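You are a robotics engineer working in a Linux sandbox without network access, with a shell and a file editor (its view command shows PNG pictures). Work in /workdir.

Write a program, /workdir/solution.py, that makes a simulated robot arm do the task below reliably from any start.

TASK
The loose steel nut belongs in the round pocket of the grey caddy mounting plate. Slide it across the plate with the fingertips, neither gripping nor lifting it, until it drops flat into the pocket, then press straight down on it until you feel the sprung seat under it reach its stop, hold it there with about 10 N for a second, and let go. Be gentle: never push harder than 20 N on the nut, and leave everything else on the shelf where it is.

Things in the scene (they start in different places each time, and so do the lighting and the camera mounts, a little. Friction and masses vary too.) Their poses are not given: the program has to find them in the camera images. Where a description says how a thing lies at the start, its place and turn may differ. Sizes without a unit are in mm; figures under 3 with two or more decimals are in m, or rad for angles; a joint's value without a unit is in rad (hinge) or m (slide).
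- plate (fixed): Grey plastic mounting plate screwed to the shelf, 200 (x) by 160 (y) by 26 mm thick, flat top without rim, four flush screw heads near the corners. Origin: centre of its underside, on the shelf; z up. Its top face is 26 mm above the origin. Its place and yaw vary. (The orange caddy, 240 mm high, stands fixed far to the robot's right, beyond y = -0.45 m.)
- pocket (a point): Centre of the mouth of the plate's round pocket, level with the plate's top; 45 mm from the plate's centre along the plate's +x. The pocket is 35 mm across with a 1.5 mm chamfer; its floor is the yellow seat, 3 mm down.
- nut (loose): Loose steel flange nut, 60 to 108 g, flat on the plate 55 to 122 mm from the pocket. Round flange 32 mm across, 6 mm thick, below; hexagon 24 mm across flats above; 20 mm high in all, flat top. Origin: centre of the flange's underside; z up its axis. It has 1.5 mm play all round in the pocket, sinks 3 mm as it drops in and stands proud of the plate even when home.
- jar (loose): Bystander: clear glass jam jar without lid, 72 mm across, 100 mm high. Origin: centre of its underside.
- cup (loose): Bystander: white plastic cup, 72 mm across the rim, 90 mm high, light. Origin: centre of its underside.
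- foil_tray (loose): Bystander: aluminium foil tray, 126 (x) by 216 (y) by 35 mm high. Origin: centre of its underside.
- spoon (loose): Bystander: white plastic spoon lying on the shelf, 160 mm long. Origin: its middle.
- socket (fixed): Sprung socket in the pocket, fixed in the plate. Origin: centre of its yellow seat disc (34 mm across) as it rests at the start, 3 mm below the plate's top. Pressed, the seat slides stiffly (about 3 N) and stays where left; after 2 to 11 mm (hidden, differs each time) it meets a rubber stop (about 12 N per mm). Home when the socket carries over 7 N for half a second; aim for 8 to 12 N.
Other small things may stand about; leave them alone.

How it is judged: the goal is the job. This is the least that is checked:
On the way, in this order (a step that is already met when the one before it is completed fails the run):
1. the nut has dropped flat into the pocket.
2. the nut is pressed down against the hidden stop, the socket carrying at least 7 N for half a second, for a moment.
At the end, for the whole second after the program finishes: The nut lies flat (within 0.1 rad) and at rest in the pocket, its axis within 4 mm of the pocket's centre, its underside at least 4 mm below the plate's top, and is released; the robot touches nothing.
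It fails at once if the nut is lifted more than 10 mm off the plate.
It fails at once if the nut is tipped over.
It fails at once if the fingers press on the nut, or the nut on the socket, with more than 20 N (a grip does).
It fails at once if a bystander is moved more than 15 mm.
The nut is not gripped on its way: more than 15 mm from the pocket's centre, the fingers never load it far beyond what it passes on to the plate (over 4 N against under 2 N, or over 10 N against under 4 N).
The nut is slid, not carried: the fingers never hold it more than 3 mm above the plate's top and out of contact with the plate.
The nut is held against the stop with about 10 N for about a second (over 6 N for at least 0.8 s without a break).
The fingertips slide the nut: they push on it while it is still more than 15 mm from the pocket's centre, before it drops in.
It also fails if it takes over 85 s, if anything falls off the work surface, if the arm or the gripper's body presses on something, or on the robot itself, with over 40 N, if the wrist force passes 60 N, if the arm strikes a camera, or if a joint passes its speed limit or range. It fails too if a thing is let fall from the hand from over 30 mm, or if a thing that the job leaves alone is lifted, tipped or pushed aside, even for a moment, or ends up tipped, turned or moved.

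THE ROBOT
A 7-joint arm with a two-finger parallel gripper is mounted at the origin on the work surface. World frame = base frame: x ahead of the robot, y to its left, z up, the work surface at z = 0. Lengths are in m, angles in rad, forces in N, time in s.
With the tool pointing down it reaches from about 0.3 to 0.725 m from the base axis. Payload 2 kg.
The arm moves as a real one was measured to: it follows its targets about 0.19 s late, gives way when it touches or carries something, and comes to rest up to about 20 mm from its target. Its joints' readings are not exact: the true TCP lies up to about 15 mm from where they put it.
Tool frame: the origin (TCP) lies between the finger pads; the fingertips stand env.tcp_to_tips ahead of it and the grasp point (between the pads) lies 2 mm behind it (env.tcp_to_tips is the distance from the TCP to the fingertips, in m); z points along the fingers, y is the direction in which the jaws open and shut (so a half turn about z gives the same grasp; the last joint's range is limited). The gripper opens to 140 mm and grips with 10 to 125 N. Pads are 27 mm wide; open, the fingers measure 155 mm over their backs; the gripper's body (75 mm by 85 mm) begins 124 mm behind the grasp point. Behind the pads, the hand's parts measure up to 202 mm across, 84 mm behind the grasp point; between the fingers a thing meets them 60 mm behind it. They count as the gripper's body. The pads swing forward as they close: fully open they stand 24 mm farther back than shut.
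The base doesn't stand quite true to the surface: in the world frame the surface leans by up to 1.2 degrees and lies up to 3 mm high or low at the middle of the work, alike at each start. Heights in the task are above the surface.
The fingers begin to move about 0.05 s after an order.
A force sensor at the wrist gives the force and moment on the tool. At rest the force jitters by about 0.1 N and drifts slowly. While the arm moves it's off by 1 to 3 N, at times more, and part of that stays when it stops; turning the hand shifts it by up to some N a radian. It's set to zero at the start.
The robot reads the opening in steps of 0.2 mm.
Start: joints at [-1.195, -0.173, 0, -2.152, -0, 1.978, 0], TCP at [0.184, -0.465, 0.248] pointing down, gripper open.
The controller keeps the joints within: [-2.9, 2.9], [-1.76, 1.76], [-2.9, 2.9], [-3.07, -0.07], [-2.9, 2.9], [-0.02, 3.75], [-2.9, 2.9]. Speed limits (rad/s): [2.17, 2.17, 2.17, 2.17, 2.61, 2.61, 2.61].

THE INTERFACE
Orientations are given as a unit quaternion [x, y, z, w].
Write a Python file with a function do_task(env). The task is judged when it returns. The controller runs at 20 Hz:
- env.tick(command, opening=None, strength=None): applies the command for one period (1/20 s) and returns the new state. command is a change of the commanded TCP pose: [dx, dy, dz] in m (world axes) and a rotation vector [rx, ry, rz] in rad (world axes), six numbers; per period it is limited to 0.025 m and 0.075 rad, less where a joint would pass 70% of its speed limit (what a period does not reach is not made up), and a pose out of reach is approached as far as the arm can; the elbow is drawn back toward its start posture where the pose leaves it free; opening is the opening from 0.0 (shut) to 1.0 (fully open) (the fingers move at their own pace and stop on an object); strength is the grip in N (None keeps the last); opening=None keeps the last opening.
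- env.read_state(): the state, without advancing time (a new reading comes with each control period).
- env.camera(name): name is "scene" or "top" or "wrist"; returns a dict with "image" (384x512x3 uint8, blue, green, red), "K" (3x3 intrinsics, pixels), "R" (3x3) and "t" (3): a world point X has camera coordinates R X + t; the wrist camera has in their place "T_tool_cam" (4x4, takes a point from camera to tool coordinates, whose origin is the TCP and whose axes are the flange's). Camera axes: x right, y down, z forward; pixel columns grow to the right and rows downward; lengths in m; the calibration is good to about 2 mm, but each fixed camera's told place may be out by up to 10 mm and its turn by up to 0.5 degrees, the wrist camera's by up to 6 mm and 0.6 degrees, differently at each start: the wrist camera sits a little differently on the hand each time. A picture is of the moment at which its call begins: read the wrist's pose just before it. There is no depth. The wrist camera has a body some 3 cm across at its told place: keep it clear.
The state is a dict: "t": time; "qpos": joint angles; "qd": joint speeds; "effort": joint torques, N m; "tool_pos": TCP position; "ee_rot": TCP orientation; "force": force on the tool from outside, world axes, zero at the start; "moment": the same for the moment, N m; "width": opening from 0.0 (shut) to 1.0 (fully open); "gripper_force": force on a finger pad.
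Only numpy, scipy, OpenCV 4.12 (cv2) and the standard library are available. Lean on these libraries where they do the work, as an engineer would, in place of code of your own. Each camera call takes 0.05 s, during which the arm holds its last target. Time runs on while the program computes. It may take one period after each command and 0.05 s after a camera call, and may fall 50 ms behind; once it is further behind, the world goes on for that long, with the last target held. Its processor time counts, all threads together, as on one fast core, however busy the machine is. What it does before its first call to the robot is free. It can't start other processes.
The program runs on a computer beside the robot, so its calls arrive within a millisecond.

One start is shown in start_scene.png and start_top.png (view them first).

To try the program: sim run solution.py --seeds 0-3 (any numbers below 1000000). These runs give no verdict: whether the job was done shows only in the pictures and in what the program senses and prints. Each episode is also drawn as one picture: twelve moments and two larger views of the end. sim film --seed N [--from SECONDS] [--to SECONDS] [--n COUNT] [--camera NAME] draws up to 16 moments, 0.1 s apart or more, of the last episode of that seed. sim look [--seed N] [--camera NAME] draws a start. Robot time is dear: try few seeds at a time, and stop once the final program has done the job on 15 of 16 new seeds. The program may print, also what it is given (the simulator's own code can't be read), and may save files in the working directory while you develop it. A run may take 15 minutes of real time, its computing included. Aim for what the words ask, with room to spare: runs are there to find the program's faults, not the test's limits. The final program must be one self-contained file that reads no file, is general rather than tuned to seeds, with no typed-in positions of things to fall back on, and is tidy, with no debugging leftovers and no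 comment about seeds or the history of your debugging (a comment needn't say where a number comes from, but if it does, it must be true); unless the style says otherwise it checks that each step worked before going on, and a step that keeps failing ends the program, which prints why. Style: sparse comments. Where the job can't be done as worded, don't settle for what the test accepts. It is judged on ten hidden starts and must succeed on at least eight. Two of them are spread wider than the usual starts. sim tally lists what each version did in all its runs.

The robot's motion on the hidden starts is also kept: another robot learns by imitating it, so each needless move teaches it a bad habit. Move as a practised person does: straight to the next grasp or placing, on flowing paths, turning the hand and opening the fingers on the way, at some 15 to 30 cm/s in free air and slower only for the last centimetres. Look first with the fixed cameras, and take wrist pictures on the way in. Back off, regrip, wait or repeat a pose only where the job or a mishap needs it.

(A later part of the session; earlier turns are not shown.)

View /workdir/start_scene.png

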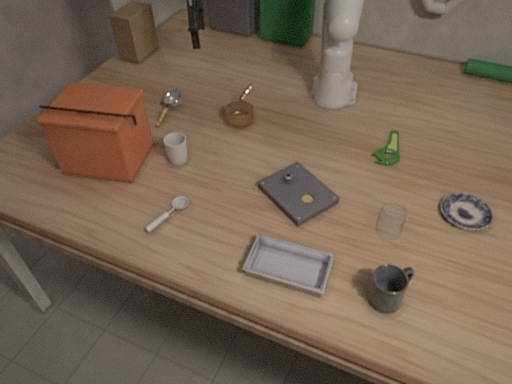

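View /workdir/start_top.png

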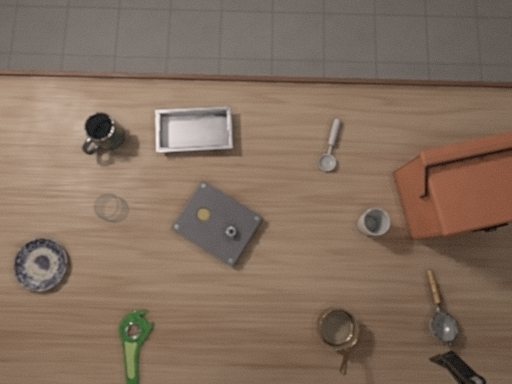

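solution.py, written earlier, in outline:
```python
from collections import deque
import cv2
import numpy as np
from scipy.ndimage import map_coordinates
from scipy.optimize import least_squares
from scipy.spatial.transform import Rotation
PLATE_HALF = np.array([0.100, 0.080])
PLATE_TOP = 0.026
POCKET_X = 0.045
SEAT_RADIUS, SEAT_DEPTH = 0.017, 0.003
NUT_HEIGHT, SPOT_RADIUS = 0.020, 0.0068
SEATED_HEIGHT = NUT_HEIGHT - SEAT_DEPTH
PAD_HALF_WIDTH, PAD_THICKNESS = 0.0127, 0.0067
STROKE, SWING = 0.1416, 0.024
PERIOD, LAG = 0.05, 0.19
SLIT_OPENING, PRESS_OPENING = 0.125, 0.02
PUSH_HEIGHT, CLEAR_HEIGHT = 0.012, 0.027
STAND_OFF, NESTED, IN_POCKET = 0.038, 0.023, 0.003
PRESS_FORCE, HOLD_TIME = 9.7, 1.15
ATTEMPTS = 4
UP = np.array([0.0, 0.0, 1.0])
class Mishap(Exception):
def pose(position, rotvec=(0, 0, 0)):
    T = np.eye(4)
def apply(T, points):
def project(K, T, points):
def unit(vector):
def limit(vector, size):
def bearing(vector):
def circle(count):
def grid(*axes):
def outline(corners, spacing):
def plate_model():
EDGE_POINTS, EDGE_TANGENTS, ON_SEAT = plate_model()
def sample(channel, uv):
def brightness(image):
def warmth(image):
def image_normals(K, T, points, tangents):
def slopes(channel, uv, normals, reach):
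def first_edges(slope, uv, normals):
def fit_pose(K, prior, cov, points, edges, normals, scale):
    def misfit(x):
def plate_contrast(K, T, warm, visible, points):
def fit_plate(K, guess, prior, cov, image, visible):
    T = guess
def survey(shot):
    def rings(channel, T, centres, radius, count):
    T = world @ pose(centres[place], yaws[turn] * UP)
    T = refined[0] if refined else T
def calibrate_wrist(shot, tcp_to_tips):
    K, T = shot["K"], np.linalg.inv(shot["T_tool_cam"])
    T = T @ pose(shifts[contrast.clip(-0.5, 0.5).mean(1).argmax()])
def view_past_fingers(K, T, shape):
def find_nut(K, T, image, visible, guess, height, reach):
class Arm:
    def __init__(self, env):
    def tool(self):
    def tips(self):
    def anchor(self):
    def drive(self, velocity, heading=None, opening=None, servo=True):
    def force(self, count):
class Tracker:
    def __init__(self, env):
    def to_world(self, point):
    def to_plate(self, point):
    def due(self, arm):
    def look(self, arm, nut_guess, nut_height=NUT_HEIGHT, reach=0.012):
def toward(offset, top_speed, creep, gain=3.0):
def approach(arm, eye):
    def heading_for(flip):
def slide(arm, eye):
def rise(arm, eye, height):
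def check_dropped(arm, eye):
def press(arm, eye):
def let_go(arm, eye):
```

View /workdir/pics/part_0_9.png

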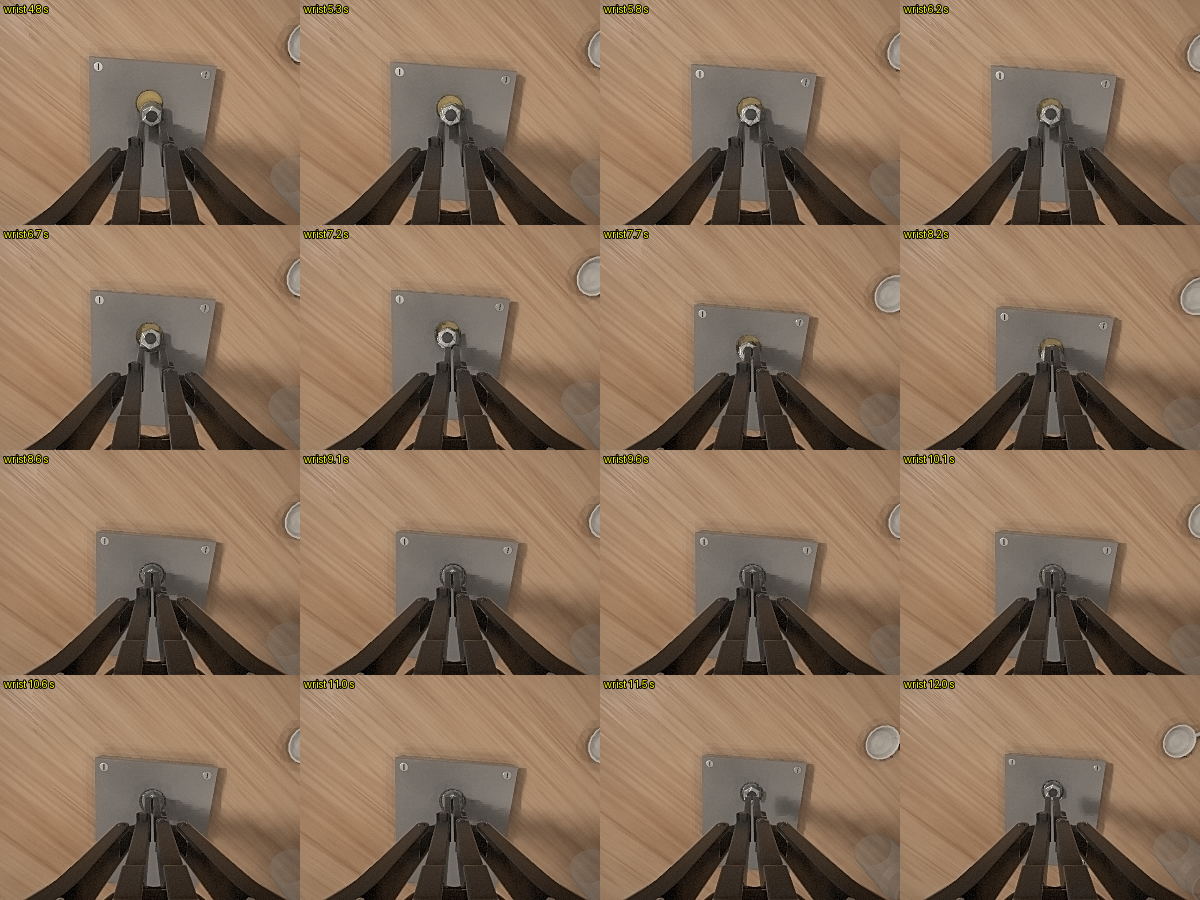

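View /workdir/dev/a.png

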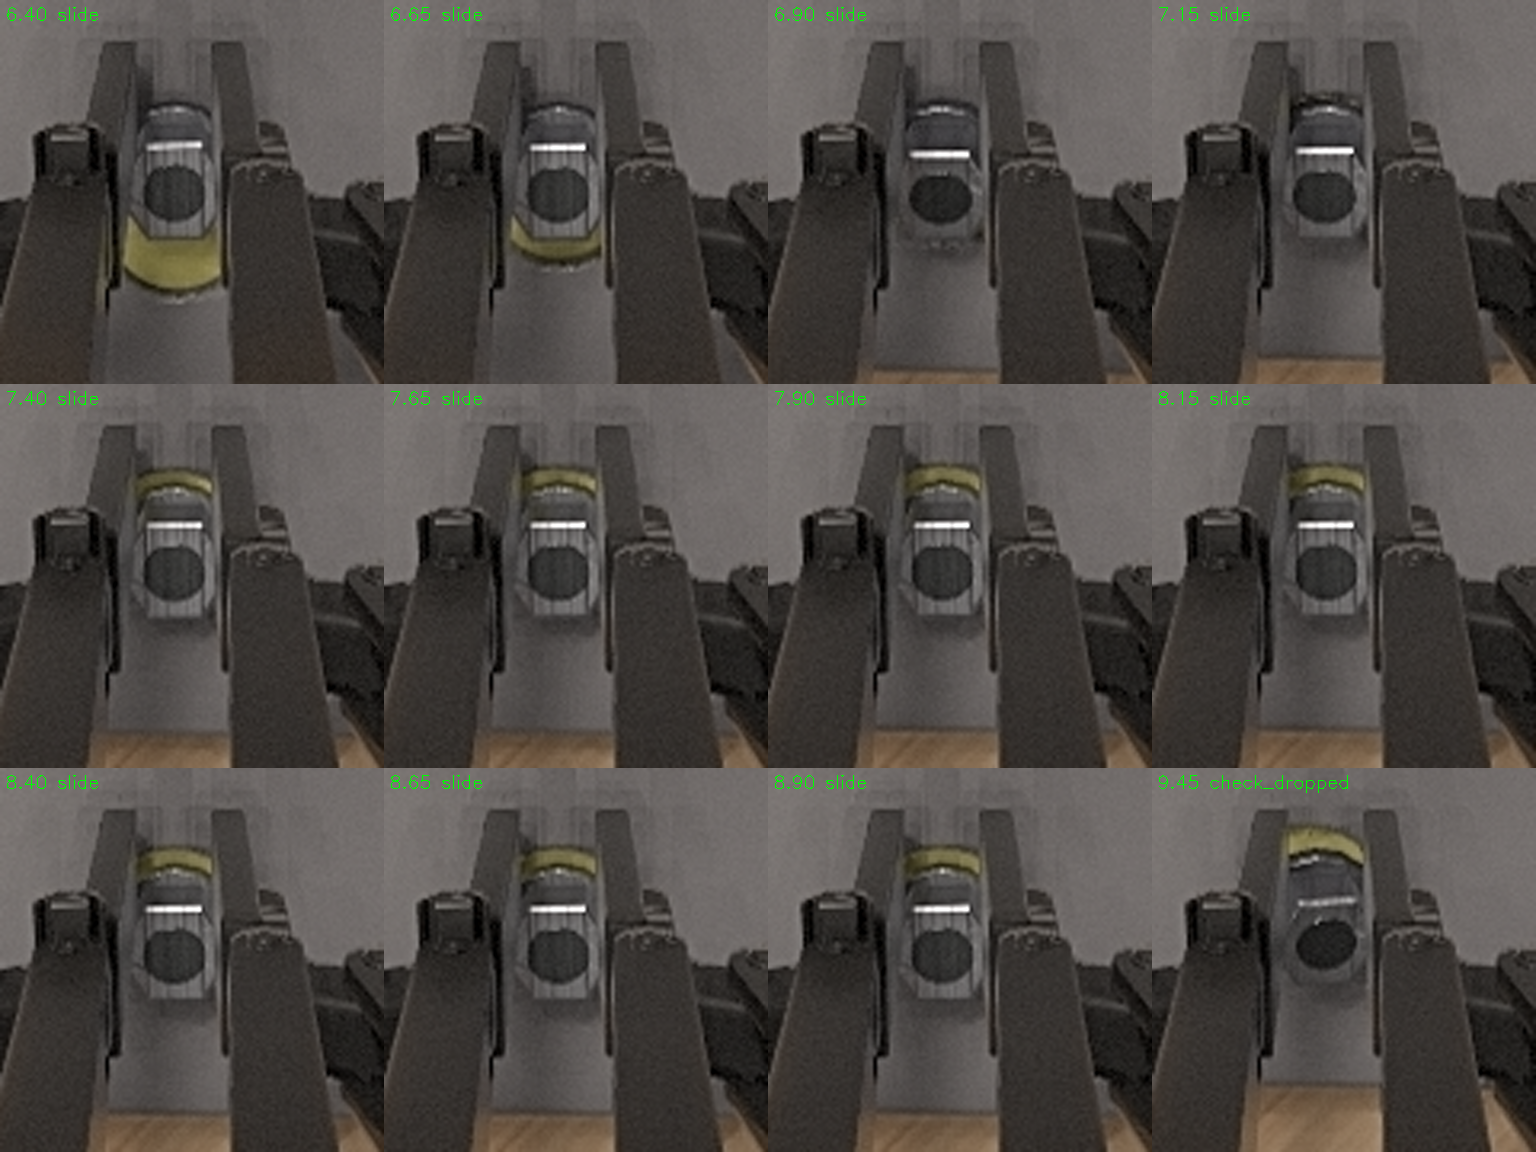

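```bash
cd /workdir; cat > dev/scr2.py <<'E'
import sys,pickle;sys.path.insert(0,'.')
import solution as S
from solution import *
np.set_printoptions(precision=2,suppress=True,linewidth=200)
SCREWS=grid([-.090-.045,.090-.045],[-.068,.068],[0.])
def find_screws(K,T,grey,visible,reach=.005):
    step=0.0004;n=round((reach+.0064)/step);g=np.arange(-n,n+1)*step
    x,y=np.meshgrid(*[np.arange(-16,17)*step]*2)
    slot=cv2.GaussianBlur(((abs(x)<.0041)&(abs(y)<.0009)).astype('f4'),(0,0),1);head=(np.hypot(x,y)<.0054)
    tpl=(head/head.sum()-slot/slot.sum()).astype('f4')
    out=[]
    for p in SCREWS:
        uv=project(K,T,p+grid(g,g,[0.]))
        if sample(visible,project(K,T,p+.006*circle(8))).min()<1:continue
        im=np.log(sample(grey,uv).reshape(len(g),-1)+5)
        sc=cv2.matchTemplate(im,tpl,cv2.TM_CCORR);v,u=np.unravel_index(sc.argmax(),sc.shape)
        w=np.maximum(sc-.85*sc.max(),0);m=cv2.moments(w)
        if sc.max()<.1:continue
        o=(np.array([m['m10'],m['m01']])/m['m00']-len(sc)//2)*step
        out.append((p,project(K,T,p+[*o,0]),sc.max()))
    return out
fp=S.fit_pose
def spy(K,prior,cov,p,e,n,sc):
    global OBS;OBS=(p,e,n);return fp(K,prior,cov,p,e,n,sc)
S.fit_pose=spy
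FR=[]
for r in map(int,sys.argv[1:]):
    L=pickle.load(open(f'dev/rec_{r}.pkl','rb'));w=L['pics'][1][2];K=w['K'];C=calibrate_wrist(w,.017);vis=view_past_fingers(K,C,(384,512))
    for n,s,c,ph,j in L['pics'][3:]:
        k=L['ticks'][j];W=C@np.linalg.inv(pose(s['tool_pos'],Rotation.from_quat(s['ee_rot']).as_rotvec()));T=W@k['P'];v=vis.copy()
        cv2.fillConvexPoly(v,cv2.convexHull(project(K,T,k['nut']+np.vstack([0.020 * circle(12), 0.017 * circle(12) + NUT_HEIGHT * UP])).round().astype(np.int32)),0)
        f=fit_plate(K,T,T,np.diag([.01]*3+[.01]*3)**2,c['image'],v)
        sc=find_screws(K,T,brightness(c['image']),vis,.007)
        FR.append(dict(r=r,t=s['t'],W=W,T=T,C=C,K=K,obs=OBS,sc=sc,v=np.abs(s['qd']).max()))
pickle.dump(FR,open('dev/fr.pkl','wb'))
E
python3 dev/scr2.py 0 1 2; cat > dev/scr3.py <<'E'
import sys,pickle;sys.path.insert(0,'.')
from solution import *
np.set_printoptions(precision=2,suppress=True,linewidth=200)
FR=pickle.load(open('dev/fr.pkl','rb'))
for f in FR:
    K=f['K'];p,e,n=f['obs'];st=p[:,2]<0;sc=f['sc']
    if len(sc)<2: continue
    ps=np.array([s[0] for s in sc]);us=np.array([s[1] for s in sc])
    def res(x,raw=False):
        T=f['T']@pose(x[:3],x[3:]);m=((e-project(K,T,p))*n).sum(1);d=(us-project(K,T,ps)).ravel()
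        if raw:return m,d
        return np.r_[d/.25,np.arcsinh(m[st]/.4)*.5,np.arcsinh(m[~st]/.4)*.1,x[3:5]/.05]
    x=least_squares(res,np.zeros(6),x_scale=.01).x;T=f['T']@pose(x[:3],x[3:]);P=np.linalg.inv(f['W'])@T;m,d=res(x,True)
    cam=np.linalg.inv(T)[:3,3];ed=[]
    for ax,val,sg in((0,-.145,-1),(0,.055,1),(1,-.08,-1),(1,.08,1)):
        q=abs(p[:,ax]-val)<1e-6;ed.append(('%5.1f%s'%(np.median(m[q]),'s' if (cam[ax]-val)*sg>0 else ' ')) if q.sum()>2 else '   -  ')
    print(f['r'],'%5.2f'%f['t'],len(sc),'%2d'%st.sum(),P[:3,3]*1e3,np.degrees(P[:2,2]),'h %.1f'%(apply(np.linalg.inv(T)@f['C'],.017*UP)[2]*1e3),*ed,'seat %.1f'%(m[st].mean() if st.any() else 9),'sc %.2f'%np.abs(d).max(),'%.2f'%min(s[2] for s in sc))
E
python3 dev/scr3.py
```

```text
0  2.35 3  0 [583.79  11.04  22.13] [1.28 0.67] h 128.4  -1.8    0.6    0.7s   4.9  seat 9.0 sc 0.05 0.11
0  2.60 2  0 [581.36  10.84  25.41] [-2.39 -1.07] h 105.8  -0.1   -0.2    0.3s   0.0  seat 9.0 sc 0.01 0.24
0  2.85 2 17 [580.9   11.98  26.29] [-4.19 -0.47] h 64.6  -1.0   -0.2    0.8s  -0.5  seat 0.3 sc 0.14 0.26
0  3.10 2 12 [579.73  11.55  27.92] [-2.73 -0.51] h 40.7  -1.3     -     0.6s  -0.4  seat 0.1 sc 0.03 0.26
0  3.35 2 12 [579.37  11.51  28.05] [-2.57 -0.39] h 27.3  -1.1     -     0.4s  -0.4  seat 0.3 sc 0.07 0.32
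0  3.60 2 14 [579.79  11.87  27.65] [-2.48 -0.47] h 9.0  -0.9     -     0.8s  -0.4  seat 0.1 sc 0.05 0.34
0  3.85 2 13 [579.77  11.45  28.  ] [-2.51 -0.5 ] h 7.2  -0.9     -     0.7s  -0.6  seat 0.2 sc 0.06 0.37
0  4.10 2 14 [580.11  12.33  27.57] [-3.22 -0.44] h 12.3  -1.1     -     0.9s  -0.5  seat 0.3 sc 0.12 0.32
0  4.35 2 11 [579.69  12.04  28.13] [-2.66 -0.45] h 8.9  -1.1     -     0.8s  -0.5  seat 0.1 sc 0.03 0.32
0  4.60 2  6 [579.42  12.33  27.56] [-3.12 -0.64] h 9.4   0.9   -0.3    0.8s  -0.5  seat 0.0 sc 0.03 0.28
0  4.85 2  5 [579.13  12.51  27.68] [-2.44 -0.66] h 8.4   0.7   -0.2    0.5s  -0.3  seat -0.1 sc 0.03 0.36
0  5.10 2  5 [579.29  12.48  27.85] [-2.05 -0.6 ] h 7.8   0.6   -0.1    0.3s  -0.1  seat 0.1 sc 0.03 0.30
0  5.35 3  0 [579.59  12.81  25.35] [-0.67 -1.35] h 9.3   0.3    2.7    0.4    1.0  seat 9.0 sc 0.06 0.31
0  5.60 3  0 [579.56  12.83  25.06] [-0.6  -1.58] h 9.6   0.2    2.9    0.4    1.2  seat 9.0 sc 0.06 0.30
0  5.85 3  0 [579.55  12.9   25.26] [-0.98 -1.37] h 9.6   0.3    2.4    0.4    1.1  seat 9.0 sc 0.05 0.31
0  6.10 3  0 [579.52  12.84  25.09] [-0.89 -1.53] h 7.6   0.3    2.7    0.4    1.0  seat 9.0 sc 0.04 0.28
0  6.35 3  0 [579.5   12.9   25.27] [-0.54 -1.33] h 6.5   0.2    2.6    0.5    1.0  seat 9.0 sc 0.05 0.23
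0  6.85 3  0 [579.66  12.83  25.47] [-0.93 -1.55] h 22.8   0.4    2.4    0.4    0.8  seat 9.0 sc 0.05 0.21
1  1.65 2 14 [513.99 -80.39  22.63] [0.8  2.86] h 138.8   1.5     -     0.9    0.5  seat 0.1 sc 0.10 0.20
1  1.90 3 30 [514.09 -79.94  23.28] [1.17 0.99] h 107.1   0.3     -     0.5    1.6  seat -0.1 sc 0.24 0.21
1  2.15 3 30 [513.52 -79.82  22.71] [1.26 1.1 ] h 72.2   0.1    1.3    0.4    2.5  seat -0.2 sc 0.26 0.22
1  2.40 2 30 [510.46 -79.4   27.69] [-1.9  -3.14] h 49.8   0.9    0.1    3.0   -0.3  seat 0.1 sc 0.23 0.26
1  2.65 2 30 [510.26 -79.4   28.22] [-1.83 -3.32] h 34.5   0.7     -     2.9   -0.6  seat 0.1 sc 0.21 0.30
1  2.90 2 30 [510.16 -79.31  28.52] [-1.98 -3.45] h 23.7   3.0     -     3.2   -0.5  seat 0.1 sc 0.21 0.21
1  3.65 2 30 [508.67 -78.87  29.42] [-2.7   0.22] h 14.6    -     0.7    0.1    0.7  seat 0.1 sc 0.17 0.27
1  3.90 2 30 [508.88 -78.12  24.  ] [-8.6  -2.88] h 26.9  15.4    0.9    3.3    5.1  seat -0.6 sc 0.18 0.20
1  4.15 2 30 [508.67 -77.76  24.63] [-7.9  -2.35] h 23.3  14.3    0.5    2.6    4.2  seat -0.4 sc 0.18 0.27
1  4.40 2 22 [508.49 -77.55  25.99] [-5.92 -1.79] h 18.9   9.8    3.1s   1.4    2.8  seat -0.6 sc 0.14 0.26
1  4.65 2 17 [508.35 -77.74  29.03] [-1.97 -0.83] h 12.3   0.1    2.9    0.2    0.3  seat -1.2 sc 0.10 0.27
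1  4.90 2 12 [507.87 -77.24  29.36] [-2.69 -0.1 ] h 12.1  -0.2    2.9s   0.1    0.2  seat -1.7 sc 0.10 0.27
1  5.15 2  0 [508.   -77.57  29.46] [-1.27 -0.52] h 11.8  -1.8    1.1s   0.1   -0.1  seat 9.0 sc 0.02 0.26
1  5.40 2  0 [508.18 -77.5   29.4 ] [-1.42 -0.82] h 12.5  -0.9    1.0s   0.1   -0.2  seat 9.0 sc 0.02 0.28
1  5.65 2  0 [508.   -77.4   29.25] [-1.5  -0.59] h 13.6  -1.1    1.2s   0.2   -0.2  seat 9.0 sc 0.02 0.27
1  5.90 2  0 [507.98 -77.13  29.32] [-1.8  -0.44] h 13.4  -0.8    1.1s   0.3   -0.3  seat 9.0 sc 0.02 0.26
1  6.15 2  0 [508.24 -77.41  29.16] [-1.13 -0.49] h 13.2  -1.6    1.0s   0.2   -0.1  seat 9.0 sc 0.02 0.28
1  7.00 2  0 [508.21 -77.16  29.78] [-1.57 -0.28] h 22.4  -1.2    0.9s   0.1   -0.3  seat 9.0 sc 0.02 0.27
2  2.65 2  0 [632.55  -7.6   32.51] [-0.84  0.37] h 124.7   2.3s    -     0.9s   0.1  seat 9.0 sc 0.01 0.18
2  3.15 2 16 [630.04  -5.38  30.29] [-0.67 -0.29] h 65.4  -0.1s    -    -0.0    0.2  seat -0.0 sc 0.01 0.24
2  3.40 2 16 [629.53  -5.04  30.23] [-0.25  0.1 ] h 42.9  -0.0s    -    -0.4    0.1  seat 0.7 sc 0.02 0.23
2  3.65 2  8 [629.46  -4.99  30.48] [-0.49  0.17] h 28.4   0.1s    -    -0.2    0.1  seat -0.0 sc 0.01 0.26
2  3.90 2  6 [629.29  -4.77  31.67] [-0.64  0.57] h 17.9   0.1s    -    -0.4   -0.0  seat -0.1 sc 0.00 0.27
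2  4.15 2  5 [629.    -5.15  29.47] [0.1  0.06] h 14.1   0.2s    -    -0.4    0.3  seat 0.2 sc 0.01 0.26
2  4.40 2  8 [629.66  -4.7   30.91] [-0.67  0.16] h 12.8   0.1s    -    -0.2    0.1  seat -0.2 sc 0.01 0.26
2  4.65 2 13 [630.01  -4.56  30.26] [-0.34  0.12] h 12.7   0.1s    -    -0.2    0.3  seat 0.1 sc 0.00 0.31
2  4.90 2 18 [630.26  -4.37  30.29] [-0.62 -0.14] h 11.9  -0.1s    -    -0.1    0.2  seat -0.1 sc 0.01 0.31
2  5.15 2 14 [630.59  -4.18  30.11] [-0.45  0.02] h 12.1  -0.2s    -    -0.1    0.4  seat -0.1 sc 0.02 0.27
2  5.40 2 12 [630.8   -4.11  29.84] [-0.52 -0.11] h 12.1  -0.2s    -     0.0    0.6  seat -0.1 sc 0.01 0.31
2  5.65 2 11 [631.19  -3.89  29.75] [-0.28  0.13] h 12.3   1.2s   1.3    0.2    0.4  seat -0.0 sc 0.02 0.29
2  5.90 2  6 [631.53  -3.7   29.8 ] [-0.3   0.24] h 12.5  -0.7s   1.0    0.2    0.5  seat 0.0 sc 0.02 0.30
2  6.15 2  5 [631.74  -3.8   29.43] [-0.3   0.09] h 12.8  -0.8    1.0    0.3    0.6  seat 0.0 sc 0.01 0.30
2  6.40 2  5 [632.04  -3.52  29.25] [-0.31 -0.02] h 12.9  -1.1    1.1    0.4    0.6  seat 0.0 sc 0.01 0.30
2  6.65 2  0 [632.26  -3.46  31.13] [-0.74  0.72] h 11.0  -1.1   -0.8    0.2    0.2  seat 9.0 sc 0.01 0.32
2  6.90 2  0 [632.49  -3.31  31.03] [-0.8   0.75] h 11.1  -1.1   -1.1    0.5    0.1  seat 9.0 sc 0.02 0.32
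2  7.15 2  0 [632.57  -3.4   31.23] [-0.92  0.7 ] h 10.5  -1.1   -1.5    0.3    0.0  seat 9.0 sc 0.02 0.31
2  7.40 2  0 [632.46  -3.4   31.6 ] [-1.02  0.93] h 10.5  -1.2   -1.2    0.2    0.1  seat 9.0 sc 0.02 0.30
2  7.65 2  0 [632.59  -3.43  31.16] [-0.98  0.74] h 11.1  -1.2   -1.3    0.3    0.1  seat 9.0 sc 0.02 0.30
2  7.90 2  0 [632.57  -3.52  31.49] [-1.06  0.8 ] h 11.3  -1.3     -     0.2    0.1  seat 9.0 sc 0.02 0.29
2  8.15 2  0 [632.61  -3.51  31.27] [-1.07  0.67] h 11.5  -1.4     -     0.5   -0.0  seat 9.0 sc 0.02 0.29
2  8.40 2  0 [632.63  -3.53  31.22] [-1.02  0.71] h 11.6  -1.3   -1.5    0.4    0.0  seat 9.0 sc 0.02 0.29
2  8.65 2  0 [632.65  -3.53  30.94] [-0.97  0.59] h 11.9  -1.3   -1.2    0.4    0.0  seat 9.0 sc 0.02 0.30
2  8.90 2  0 [632.66  -3.62  31.29] [-1.    0.77] h 11.7  -1.2   -1.5    0.2    0.1  seat 9.0 sc 0.02 0.30
2  9.45 2  2 [632.69  -3.28  29.34] [-0.33  0.22] h 22.3  -1.3    0.5    0.8    0.5  seat -0.2 sc 0.00 0.29
2 10.45 2  0 [632.91  -3.74  31.74] [-0.87  0.86] h 66.3  -1.2   -0.6    0.3    0.2  seat 9.0 sc 0.02 0.31
2 10.70 2  0 [632.85  -3.72  31.78] [-0.99  0.9 ] h 67.5  -1.2   -0.8    0.2    0.2  seat 9.0 sc 0.01 0.29
2 10.95 2  0 [632.63  -3.87  31.48] [-0.97  0.64] h 63.4  -1.2   -0.2    0.1    0.1  seat 9.0 sc 0.02 0.27
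2 11.20 3  0 [631.48  -4.98  29.32] [-2.77 -1.35] h 62.2  -0.9   -2.4    0.4    0.1  seat 9.0 sc 0.07 0.19
2 11.45 3  0 [631.7   -4.77  28.05] [-1.92 -1.2 ] h 62.0  -1.1    0.4    0.4    0.2  seat 9.0 sc 0.04 0.20
2 11.70 3  0 [631.97  -4.76  26.72] [-1.33 -1.35] h 62.2  -1.1    0.8    0.3    0.2  seat 9.0 sc 0.02 0.20
2 11.95 3  0 [632.28  -4.57  24.85] [-0.21 -1.62] h 63.4   1.2    1.1    0.4    1.3  seat 9.0 sc 0.03 0.18
2 12.20 2  0 [633.19  -3.92  23.64] [-0.55 -0.83] h 61.5   2.1    0.3    1.9s   2.1  seat 9.0 sc 0.02 0.12
2 12.45 3  0 [630.57  -2.12  30.22] [-3.36  3.07] h 57.8   0.7    0.4    0.5s    -   seat 9.0 sc 0.41 0.13
2 12.70 3  0 [630.17  -2.22  30.31] [-3.54  1.62] h 58.2  -0.3    0.9    0.2     -   seat 9.0 sc 0.03 0.12
2 12.95 4  0 [630.55  -1.92  30.21] [-3.5   1.05] h 57.5   2.1    0.8    1.1    0.0  seat 9.0 sc 1.19 0.10
2 13.20 4  0 [630.23  -1.86  30.84] [-3.26  1.34] h 44.5   6.2    0.6s   0.7    0.3  seat 9.0 sc 1.30 0.11
2 13.45 2  0 [630.42  -1.38  32.31] [-1.61  0.66] h 34.0  -0.2    1.1s  -0.3   -0.2  seat 9.0 sc 0.03 0.26
2 13.70 3  0 [631.1   -0.8   28.01] [-4.77 -3.31] h 42.8    -     1.1s   1.9   -3.6  seat 9.0 sc 0.25 0.11
2 13.95 2  0 [633.32  -0.91  20.11] [-0.2  -0.09] h 55.8  -0.3   -0.2s   2.5s    -   seat 9.0 sc 0.01 0.13
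2 14.20 2  0 [634.07  -0.97  21.18] [-0.79 -0.27] h 59.9   2.4    1.2    2.8s    -   seat 9.0 sc 0.01 0.13
2 14.45 3  0 [634.47  -0.96  18.11] [ 0.11 -2.13] h 71.1   1.6    1.8    2.8s  -0.6  seat 9.0 sc 1.29 0.16
2 14.70 3  0 [633.12  -1.52  26.2 ] [-2.75  0.04] h 56.4   1.8    1.0    1.4s   0.1  seat 9.0 sc 0.24 0.15
2 14.95 3  0 [633.04  -3.81  22.82] [-0.07 -2.18] h 56.9   0.7    1.2    0.4    1.1  seat 9.0 sc 0.05 0.18
2 15.20 3  0 [633.23  -4.42  23.66] [ 0.27 -1.85] h 59.7   1.6    1.3    0.5s   0.9  seat 9.0 sc 0.04 0.20
2 15.45 3  0 [633.47  -4.48  24.48] [ 0.21 -1.61] h 59.9   1.3    1.1    0.4s   0.9  seat 9.0 sc 0.05 0.19
2 15.70 3  0 [632.95  -4.44  25.11] [-0.12 -1.5 ] h 58.2   1.2    1.2   -0.1s   0.7  seat 9.0 sc 0.03 0.19
2 15.95 3  0 [632.71  -4.4   24.62] [ 0.33 -1.68] h 59.6   1.4    1.3    0.5s   1.7  seat 9.0 sc 0.05 0.17
2 16.20 2  0 [632.19  -3.61  25.8 ] [-1.79 -1.42] h 59.8   0.8    0.9    0.5s   1.3  seat 9.0 sc 0.02 0.19
2 16.45 2  0 [633.44  -2.98  23.29] [-0.77 -0.43] h 62.7   1.9    0.5    1.7s    -   seat 9.0 sc 0.02 0.13
2 16.70 3  0 [631.48  -2.01  29.09] [-3.35  1.86] h 58.9   0.3    0.6    1.5s    -   seat 9.0 sc 0.97 0.13
2 16.95 3  0 [632.95  -1.12  26.38] [-3.73 -1.83] h 61.8  -0.8    0.9    2.6s    -   seat 9.0 sc 1.28 0.13
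2 17.20 3  0 [632.02  -1.22  27.81] [-3.8   0.02] h 56.9  -0.2    0.7    2.8     -   seat 9.0 sc 1.45 0.13
2 17.45 2  0 [630.15  -1.16  30.61] [-3.12  1.87] h 45.3  -0.4    1.0s   0.1     -   seat 9.0 sc 0.02 0.24
2 17.70 3  0 [628.24  -2.07  29.64] [-6.21 -6.16] h 38.8  -5.6    1.4   -0.9     -   seat 9.0 sc 0.15 0.11
2 17.95 3  0 [629.07  -0.88  30.21] [-3.78  0.81] h 29.7  -0.4    1.1    0.4     -   seat 9.0 sc 0.04 0.17
2 18.20 3  0 [629.09  -0.7   30.38] [-3.65  0.8 ] h 13.4  -0.7    1.0    0.4     -   seat 9.0 sc 0.04 0.11
2 18.45 3  0 [628.99  -0.7   30.41] [-3.44  1.02] h 8.3  -0.7    0.8    0.4     -   seat 9.0 sc 0.04 0.11
2 18.70 2  0 [629.08  -0.47  31.53] [-2.37  1.32] h 3.2  -3.4    1.0    0.2     -   seat 9.0 sc 0.02 0.26
2 18.95 3  0 [629.2   -0.72  30.45] [-3.38  1.02] h 3.1  -0.9    1.0    0.4     -   seat 9.0 sc 0.06 0.10
2 19.20 2  0 [629.4   -0.47  32.06] [-1.85  1.19] h 1.4  -4.9    1.0    0.1     -   seat 9.0 sc 0.02 0.26
2 19.45 3  0 [629.4   -0.78  30.47] [-3.21  1.47] h 4.8  -0.8    1.0    0.2     -   seat 9.0 sc 0.03 0.11
2 19.70 2  0 [629.43  -0.67  31.39] [-2.39  1.54] h 3.9  -1.6    1.0    0.1     -   seat 9.0 sc 0.02 0.26
2 19.95 2  0 [629.5   -0.6   32.55] [-1.39  0.99] h 2.7  -6.1    1.0   -0.1     -   seat 9.0 sc 0.01 0.27
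2 20.20 2  0 [629.48  -0.62  32.21] [-1.72  1.13] h 3.0  -5.1    1.0    0.0     -   seat 9.0 sc 0.01 0.27
2 20.45 2  0 [629.38  -0.55  32.21] [-1.71  1.12] h 3.0  -5.3    1.0   -0.0     -   seat 9.0 sc 0.01 0.27
2 20.70 2  0 [629.39  -0.64  31.33] [-2.46  1.46] h 4.0  -0.7    1.1    0.2     -   seat 9.0 sc 0.02 0.26
2 21.40 2  0 [629.67  -0.75  30.65] [-3.17  1.77] h 13.6  -0.3    0.9    0.3     -   seat 9.0 sc 0.02 0.24
```

```bash
cd /workdir; (cat solution.py; cat <<'E'
import pickle
def do_task(env):
    eye=Tracker(env);w0=env.camera('wrist');arm=Arm(env);pics=[];touch=[]
    c=eye.to_world(np.array([-.045,0,0]))
    def go(p,h,op):
        while np.linalg.norm(p-arm.reference)>.002 or abs(h-arm.heading)>.02: arm.drive(toward(p-arm.reference,.25,.01,2.5),h,op)
        for _ in range(9): arm.drive(np.zeros(3))
    def pic(tag): pics.append((tag,env.read_state(),env.camera('wrist')))
    def at(h,ax,ay,z): return c+ax*np.array([np.cos(h),np.sin(h),0])+ay*np.array([-np.sin(h),np.cos(h),0])+z*UP
    for h,ax,ay,z in [(-1.2,.07,-.09,.13),(-1.2,.07,.09,.13),(-1.2,.08,0,.06),(-.6,.02,0,.07),(0,.08,0,.06),(0,-.02,0,.12),(.7,.09,.05,.08),(1.4,.07,-.03,.06)]:
        go(at(h,ax,ay,z),h,1.0);pic('open')
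    n=eye.nut
    for h,q in [(1.4,[-.10,-.05*np.sign(n[1]),0]),(.3,[.02,-.05*np.sign(n[1]),0]),(-.6,[.025,.05*np.sign(n[1]),0])]:
        p=eye.to_world(np.array(q));go(p+.05*UP,h,SLIT_OPENING);go(p+.018*UP,h,SLIT_OPENING);r=arm.force(5)
        while arm.force(2)[2]-r[2]<2.2 and arm.reference[2]>p[2]-.03: arm.drive(-.008*UP)
        for _ in range(3): arm.drive(np.zeros(3),servo=False)
        pic('touch');print(arm.tips(),arm.force(2)-r);arm.anchor();go(p+.05*UP,h,SLIT_OPENING)
    pickle.dump((w0,eye.plate,eye.nut,pics),open('/workdir/dev/cal.pkl','wb'))
E
) > dev/cal.py; sim run dev/cal.py --seeds 5; python3 - <<'E'
import pickle,cv2,numpy as np
w,P,n,pics=pickle.load(open('/workdir/dev/cal.pkl','rb'));I=[p[2]['image'] for p in pics]+[w['image']]
cv2.imwrite('/workdir/dev/a.png',np.vstack([np.hstack(I[i:i+3]) for i in (0,3,6,9)]))
E
```

View /workdir/dev/a.png

```text
seed 5: ran (38.8 s)
  peaks (forces smoothed over 0.04 s; joint_speed as a share of its limit): {'wrist_N': 4.06, 'joint_speed': 0.41}
  printed:
    [0.48309751 0.03713928 0.02753309] [-0.93541189  0.04413468  3.30455859]
    [ 0.5865007  -0.02259038  0.03010737] [-1.41200709 -0.18378734  2.79749565]
    [ 0.54157099 -0.11190389  0.02953329] [-1.09292083  0.97075755  2.95005876]
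seed 5 drawn, picture: /workdir/pics/film_17_5.png
1 run
```

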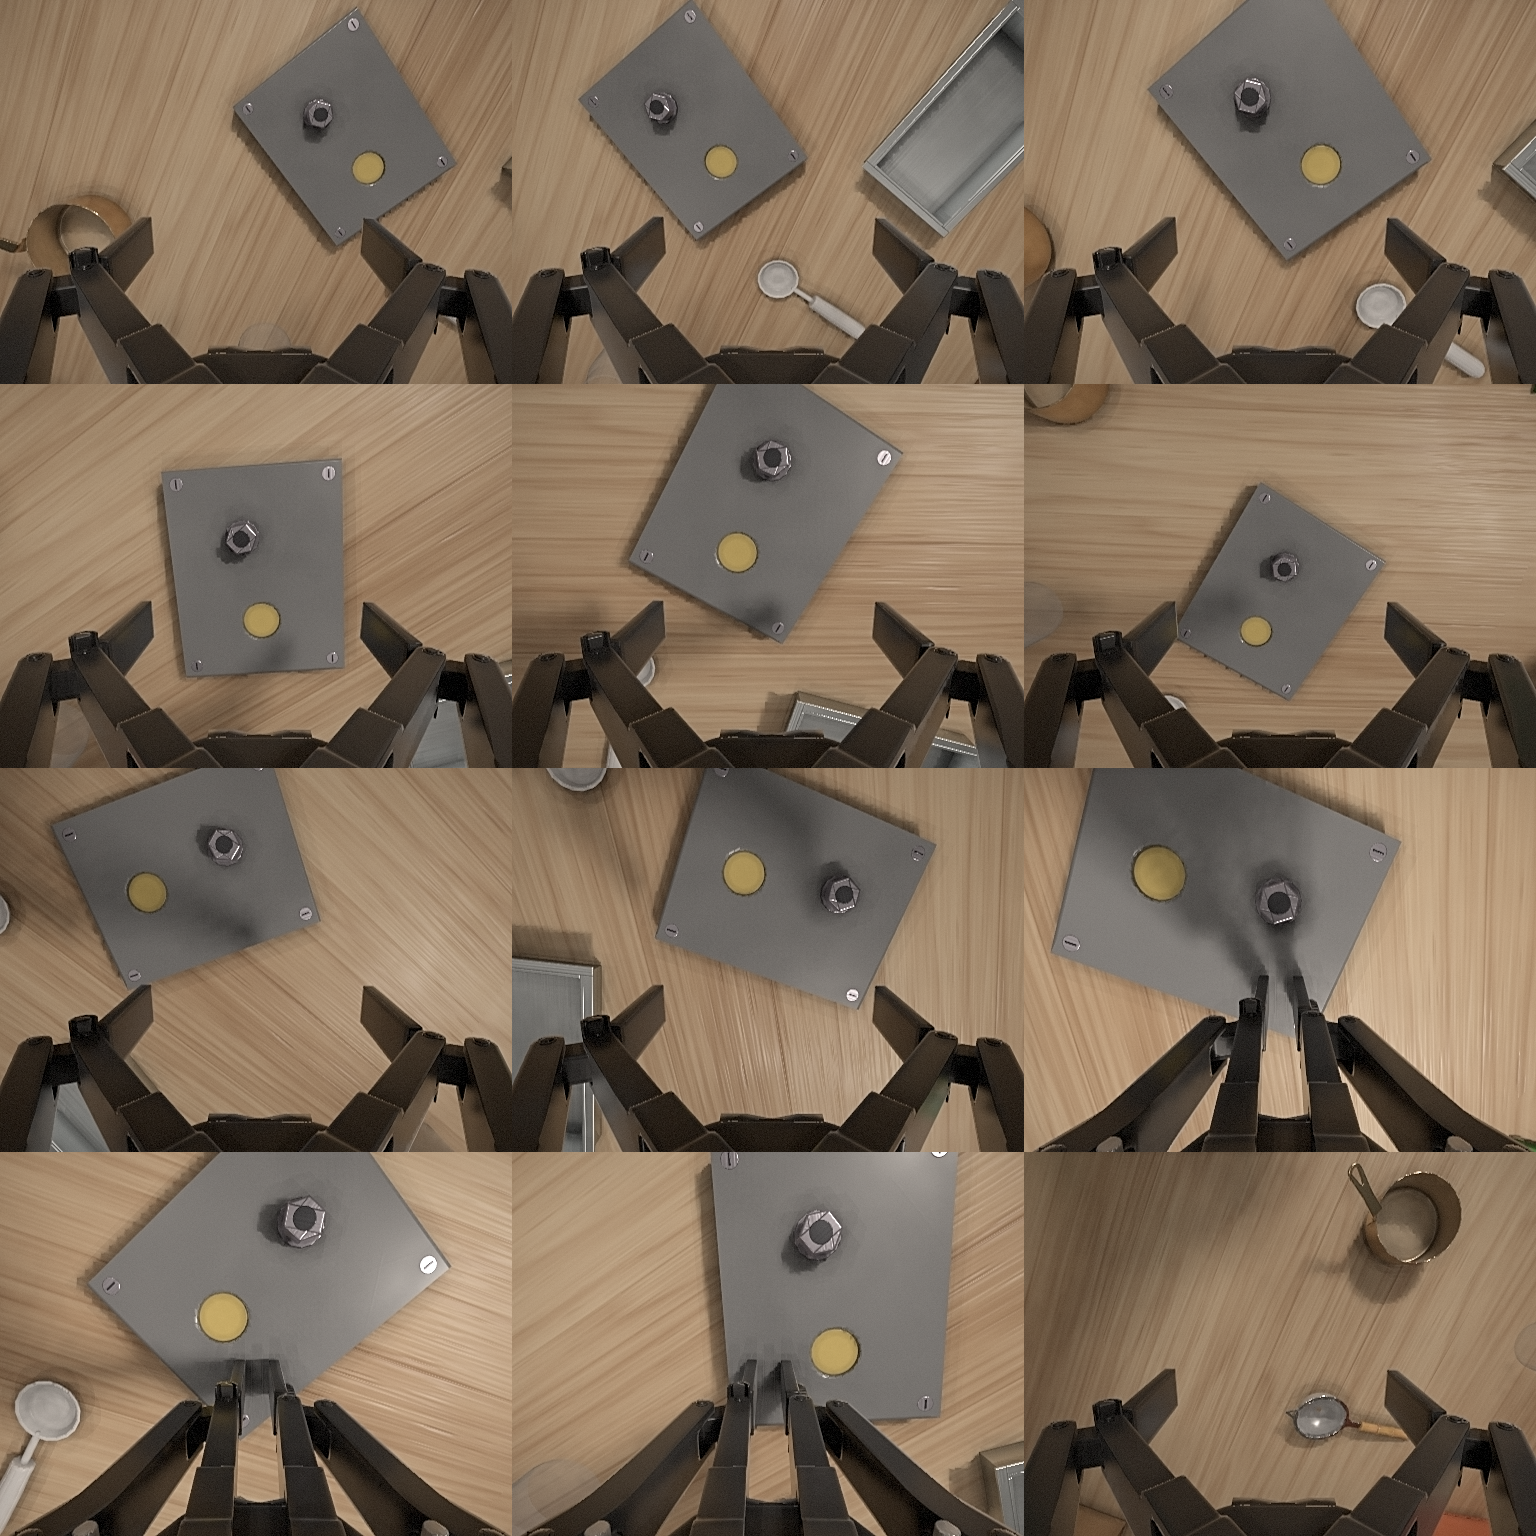

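```bash
cd /workdir; cat > dev/cal2.py <<'E'
import sys;sys.argv=sys.argv[:1]
exec(open('dev/scr2.py').read().split('FR=[]')[0])
w,P0,nut,pics=pickle.load(open('dev/cal.pkl','rb'));K=w['K'];C=calibrate_wrist(w,.017);F=[]
for tag,s,c in pics:
    v=view_past_fingers(K,C,(384,512)) if tag=='touch' else np.ones((384,512),'f4')
    if tag=='open': v[300:]=0;v[215:,:155]=0;v[215:,360:]=0
    v[:3]=0
    W=C@np.linalg.inv(pose(s['tool_pos'],Rotation.from_quat(s['ee_rot']).as_rotvec()));T=W@P0
    span=np.linspace(-.036,.036,25);sh=grid(span,span,[0.]);T=T@pose(sh[plate_contrast(K,T,warmth(c['image']),v,EDGE_POINTS[::2]+sh[:,None]).argmax()])
    for i in range(3): T=fit_plate(K,T,T,np.diag([.01]*3+[.02]*3)**2,c['image'],v)[0]
    sc=find_screws(K,T,brightness(c['image']),v,.003);F.append(dict(T=T,W=W,obs=OBS,sc=sc,tag=tag))
names='k1 f cx cy sx sy sz seat_r seat_z'.split()
def run(free,we,show=False):
    free=np.array([n in free.split() for n in names])
    def res(x,raw=False):
        ex=x[:9]*free;out=[]
        def pr(T,p):
            c=apply(T,p);u=c[:,:2]/c[:,2:];return u*(1+ex[0]*(u**2).sum(1,keepdims=True))*(1+ex[1])*K[0,0]+K[:2,2]+ex[2:4]
        for i,f in enumerate(F):
            T=f['T']@pose(x[9+6*i:12+6*i],x[12+6*i:15+6*i]);p,e,n=f['obs'];p=p.copy();st=p[:,2]<0;p[st,:2]*=1+ex[7]/17;p[st,2]+=ex[8]*1e-3
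            ps=np.array([s[0] for s in f['sc']]);us=np.array([s[1] for s in f['sc']]);ps=ps+np.c_[np.sign(ps[:,:2]+[.045,0]),np.ones(len(ps))]*ex[4:7]*1e-3
            m=((e-pr(T,p))*n).sum(1);d=(us-pr(T,ps)).ravel();cam=np.linalg.inv(T)[:3,3]
            side=np.zeros(len(p),bool);ed=[]
            for ax,val,sg in((0,-.145,-1),(0,.055,1),(1,-.08,-1),(1,.08,1)):
                q=abs(p[:,ax]-val)<1e-6;sv=(cam[ax]-val)*sg>0;side|=q&sv;ed.append(('%5.1f%s'%(np.median(m[q]),'s' if sv else ' ')) if q.sum()>2 else '   -  ')
            out+=[np.arcsinh(d/.25),np.arcsinh(m[st]/.4)*.5,np.arcsinh(m[~st&~side]/.4)*we]
            if raw:
                P=np.linalg.inv(f['W'])@T;print('  ',f['tag'],len(ps),P[:3,3]*1e3,np.degrees(P[:2,2]),'h %.1f'%(apply(np.linalg.inv(T)@C,.017*UP)[2]*1e3),*ed,'seat %.2f %.2f'%(m[st].mean(),m[st].std()),d)
        return np.r_[np.concatenate(out),x[:9]*.01]
    f=least_squares(res,np.zeros(9+6*len(F)),x_scale='jac',method='lm');print('cost %.1f'%f.cost,{n:round(float(v),3) for n,v,g in zip(names,f.x,free) if g})
    if show:res(f.x,True)
run('',.3);run('sx sy seat_r seat_z',.3,1);run('k1 sx sy seat_r seat_z',.3,1);run('k1 f cx cy sx sy seat_r seat_z',.3,1)
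E
python3 dev/cal2.py
```

```text
cost 179.2 {}
cost 66.4 {'sx': -1.816, 'sy': 0.167, 'seat_r': 0.055, 'seat_z': 0.165}
   open 4 [554.77 -65.54  30.36] [-1.59  0.83] h 127.8   0.2   -1.3    0.2    0.1  seat 0.14 0.15 [ 0.05 -0.03  0.2   0.   -0.01  0.08  0.06  0.16]
   open 4 [553.66 -59.58  28.87] [-1.39  1.  ] h 124.7   0.1   -0.4    0.0    0.3  seat 0.13 0.23 [ 0.02  0.31 -0.15  0.11  0.02 -0.03 -0.2   0.05]
   open 3 [554.27 -61.78  29.7 ] [-1.65  0.48] h 57.6  -0.1   -0.8    0.1    0.1  seat 0.01 0.22 [ 0.02  0.09 -0.1   0.08  0.04  0.09]
   open 4 [552.96 -61.5   30.12] [-1.52  0.4 ] h 66.7   0.2   -1.4    0.2    0.0  seat 0.07 0.17 [ 0.04  0.06 -0.08 -0.06 -0.09  0.16  0.1   0.08]
   open 3 [552.39 -59.71  29.97] [-1.56  0.99] h 55.4  -0.1   -1.1    0.2    0.1  seat -0.04 0.12 [ 0.06  0.03 -0.02  0.01 -0.03  0.09]
   open 3 [553.06 -62.67  30.85] [-0.6   1.19] h 115.5   0.1   -1.3    0.1    0.4  seat 0.06 0.13 [ 0.06 -0.03 -0.    0.08 -0.18  0.03]
   open 3 [550.5  -59.74  30.7 ] [-1.58  0.68] h 77.0   0.0   -1.4    0.1    0.1  seat 0.04 0.19 [-0.   -0.07 -0.09 -0.12 -0.12  0.08]
   open 3 [551.55 -59.97  30.34] [-1.67  0.62] h 55.8  -0.2   -1.1    0.3    0.2  seat -0.03 0.11 [-0.01 -0.15 -0.08  0.11 -0.02 -0.01]
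   touch 2 [550.92 -60.78  30.73] [-1.76  0.04] h -1.1   0.0   -2.4    0.2   -0.1  seat -0.16 0.25 [-0.06  0.02 -0.14 -0.  ]
   touch 2 [551.79 -58.96  29.92] [-1.81  0.88] h -0.3  -0.1   -1.7    0.2    0.0  seat -0.09 0.13 [0.03 0.02 0.01 0.01]
   touch 1 [553.81 -61.28  29.93] [-1.64  0.82] h -0.8    -    -1.9    0.0   -0.0  seat 0.01 0.17 [0.01 0.09]
cost 66.4 {'k1': 0.0, 'sx': -1.816, 'sy': 0.167, 'seat_r': 0.055, 'seat_z': 0.168}
   open 4 [554.77 -65.54  30.35] [-1.59  0.84] h 127.8   0.2   -1.3    0.2    0.1  seat 0.14 0.15 [ 0.05 -0.03  0.2   0.   -0.01  0.08  0.06  0.17]
   open 4 [553.66 -59.58  28.86] [-1.4   1.01] h 124.7   0.1   -0.4    0.0    0.3  seat 0.13 0.23 [ 0.02  0.31 -0.15  0.11  0.02 -0.03 -0.2   0.05]
   open 3 [554.27 -61.78  29.7 ] [-1.65  0.48] h 57.6  -0.1   -0.8    0.1    0.1  seat 0.01 0.22 [ 0.02  0.09 -0.1   0.08  0.05  0.09]
   open 4 [552.96 -61.5   30.11] [-1.52  0.4 ] h 66.7   0.2   -1.4    0.2    0.0  seat 0.07 0.17 [ 0.04  0.06 -0.08 -0.06 -0.09  0.16  0.11  0.08]
   open 3 [552.39 -59.71  29.97] [-1.56  0.99] h 55.4  -0.1   -1.1    0.2    0.1  seat -0.04 0.12 [ 0.06  0.03 -0.02  0.01 -0.03  0.09]
   open 3 [553.06 -62.67  30.84] [-0.6   1.19] h 115.5   0.1   -1.3    0.1    0.4  seat 0.06 0.13 [ 0.06 -0.03 -0.    0.08 -0.18  0.03]
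   open 3 [550.51 -59.74  30.69] [-1.58  0.67] h 77.0   0.0   -1.4    0.1    0.1  seat 0.04 0.19 [-0.   -0.07 -0.09 -0.12 -0.12  0.08]
   open 3 [551.55 -59.97  30.33] [-1.67  0.61] h 55.8  -0.2   -1.1    0.3    0.2  seat -0.03 0.11 [-0.01 -0.15 -0.08  0.11 -0.02 -0.01]
   touch 2 [550.92 -60.78  30.72] [-1.75  0.03] h -1.1   0.0   -2.4    0.2   -0.1  seat -0.16 0.25 [-0.06  0.02 -0.14 -0.  ]
   touch 2 [551.79 -58.96  29.91] [-1.81  0.88] h -0.3  -0.1   -1.7    0.2    0.0  seat -0.09 0.13 [0.03 0.02 0.01 0.01]
   touch 1 [553.81 -61.28  29.93] [-1.64  0.82] h -0.8    -    -1.9    0.0   -0.0  seat 0.01 0.17 [0.01 0.09]
Traceback (most recent call last):
  File "/workdir/dev/cal2.py", line 32, in <module>
    run('',.3);run('sx sy seat_r seat_z',.3,1);run('k1 sx sy seat_r seat_z',.3,1);run('k1 f cx cy sx sy seat_r seat_z',.3,1)
                                                                                  ~~~^^^^^^^^^^^^^^^^^^^^^^^^^^^^^^^^^^^^^^^
  File "/workdir/dev/cal2.py", line 30, in run
    f=least_squares(res,np.zeros(9+6*len(F)),x_scale='jac',method='lm');print('cost %.1f'%f.cost,{n:round(float(v),3) for n,v,g in zip(names,f.x,free) if g})
ValueError: The array returned by a function changed size between calls
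```

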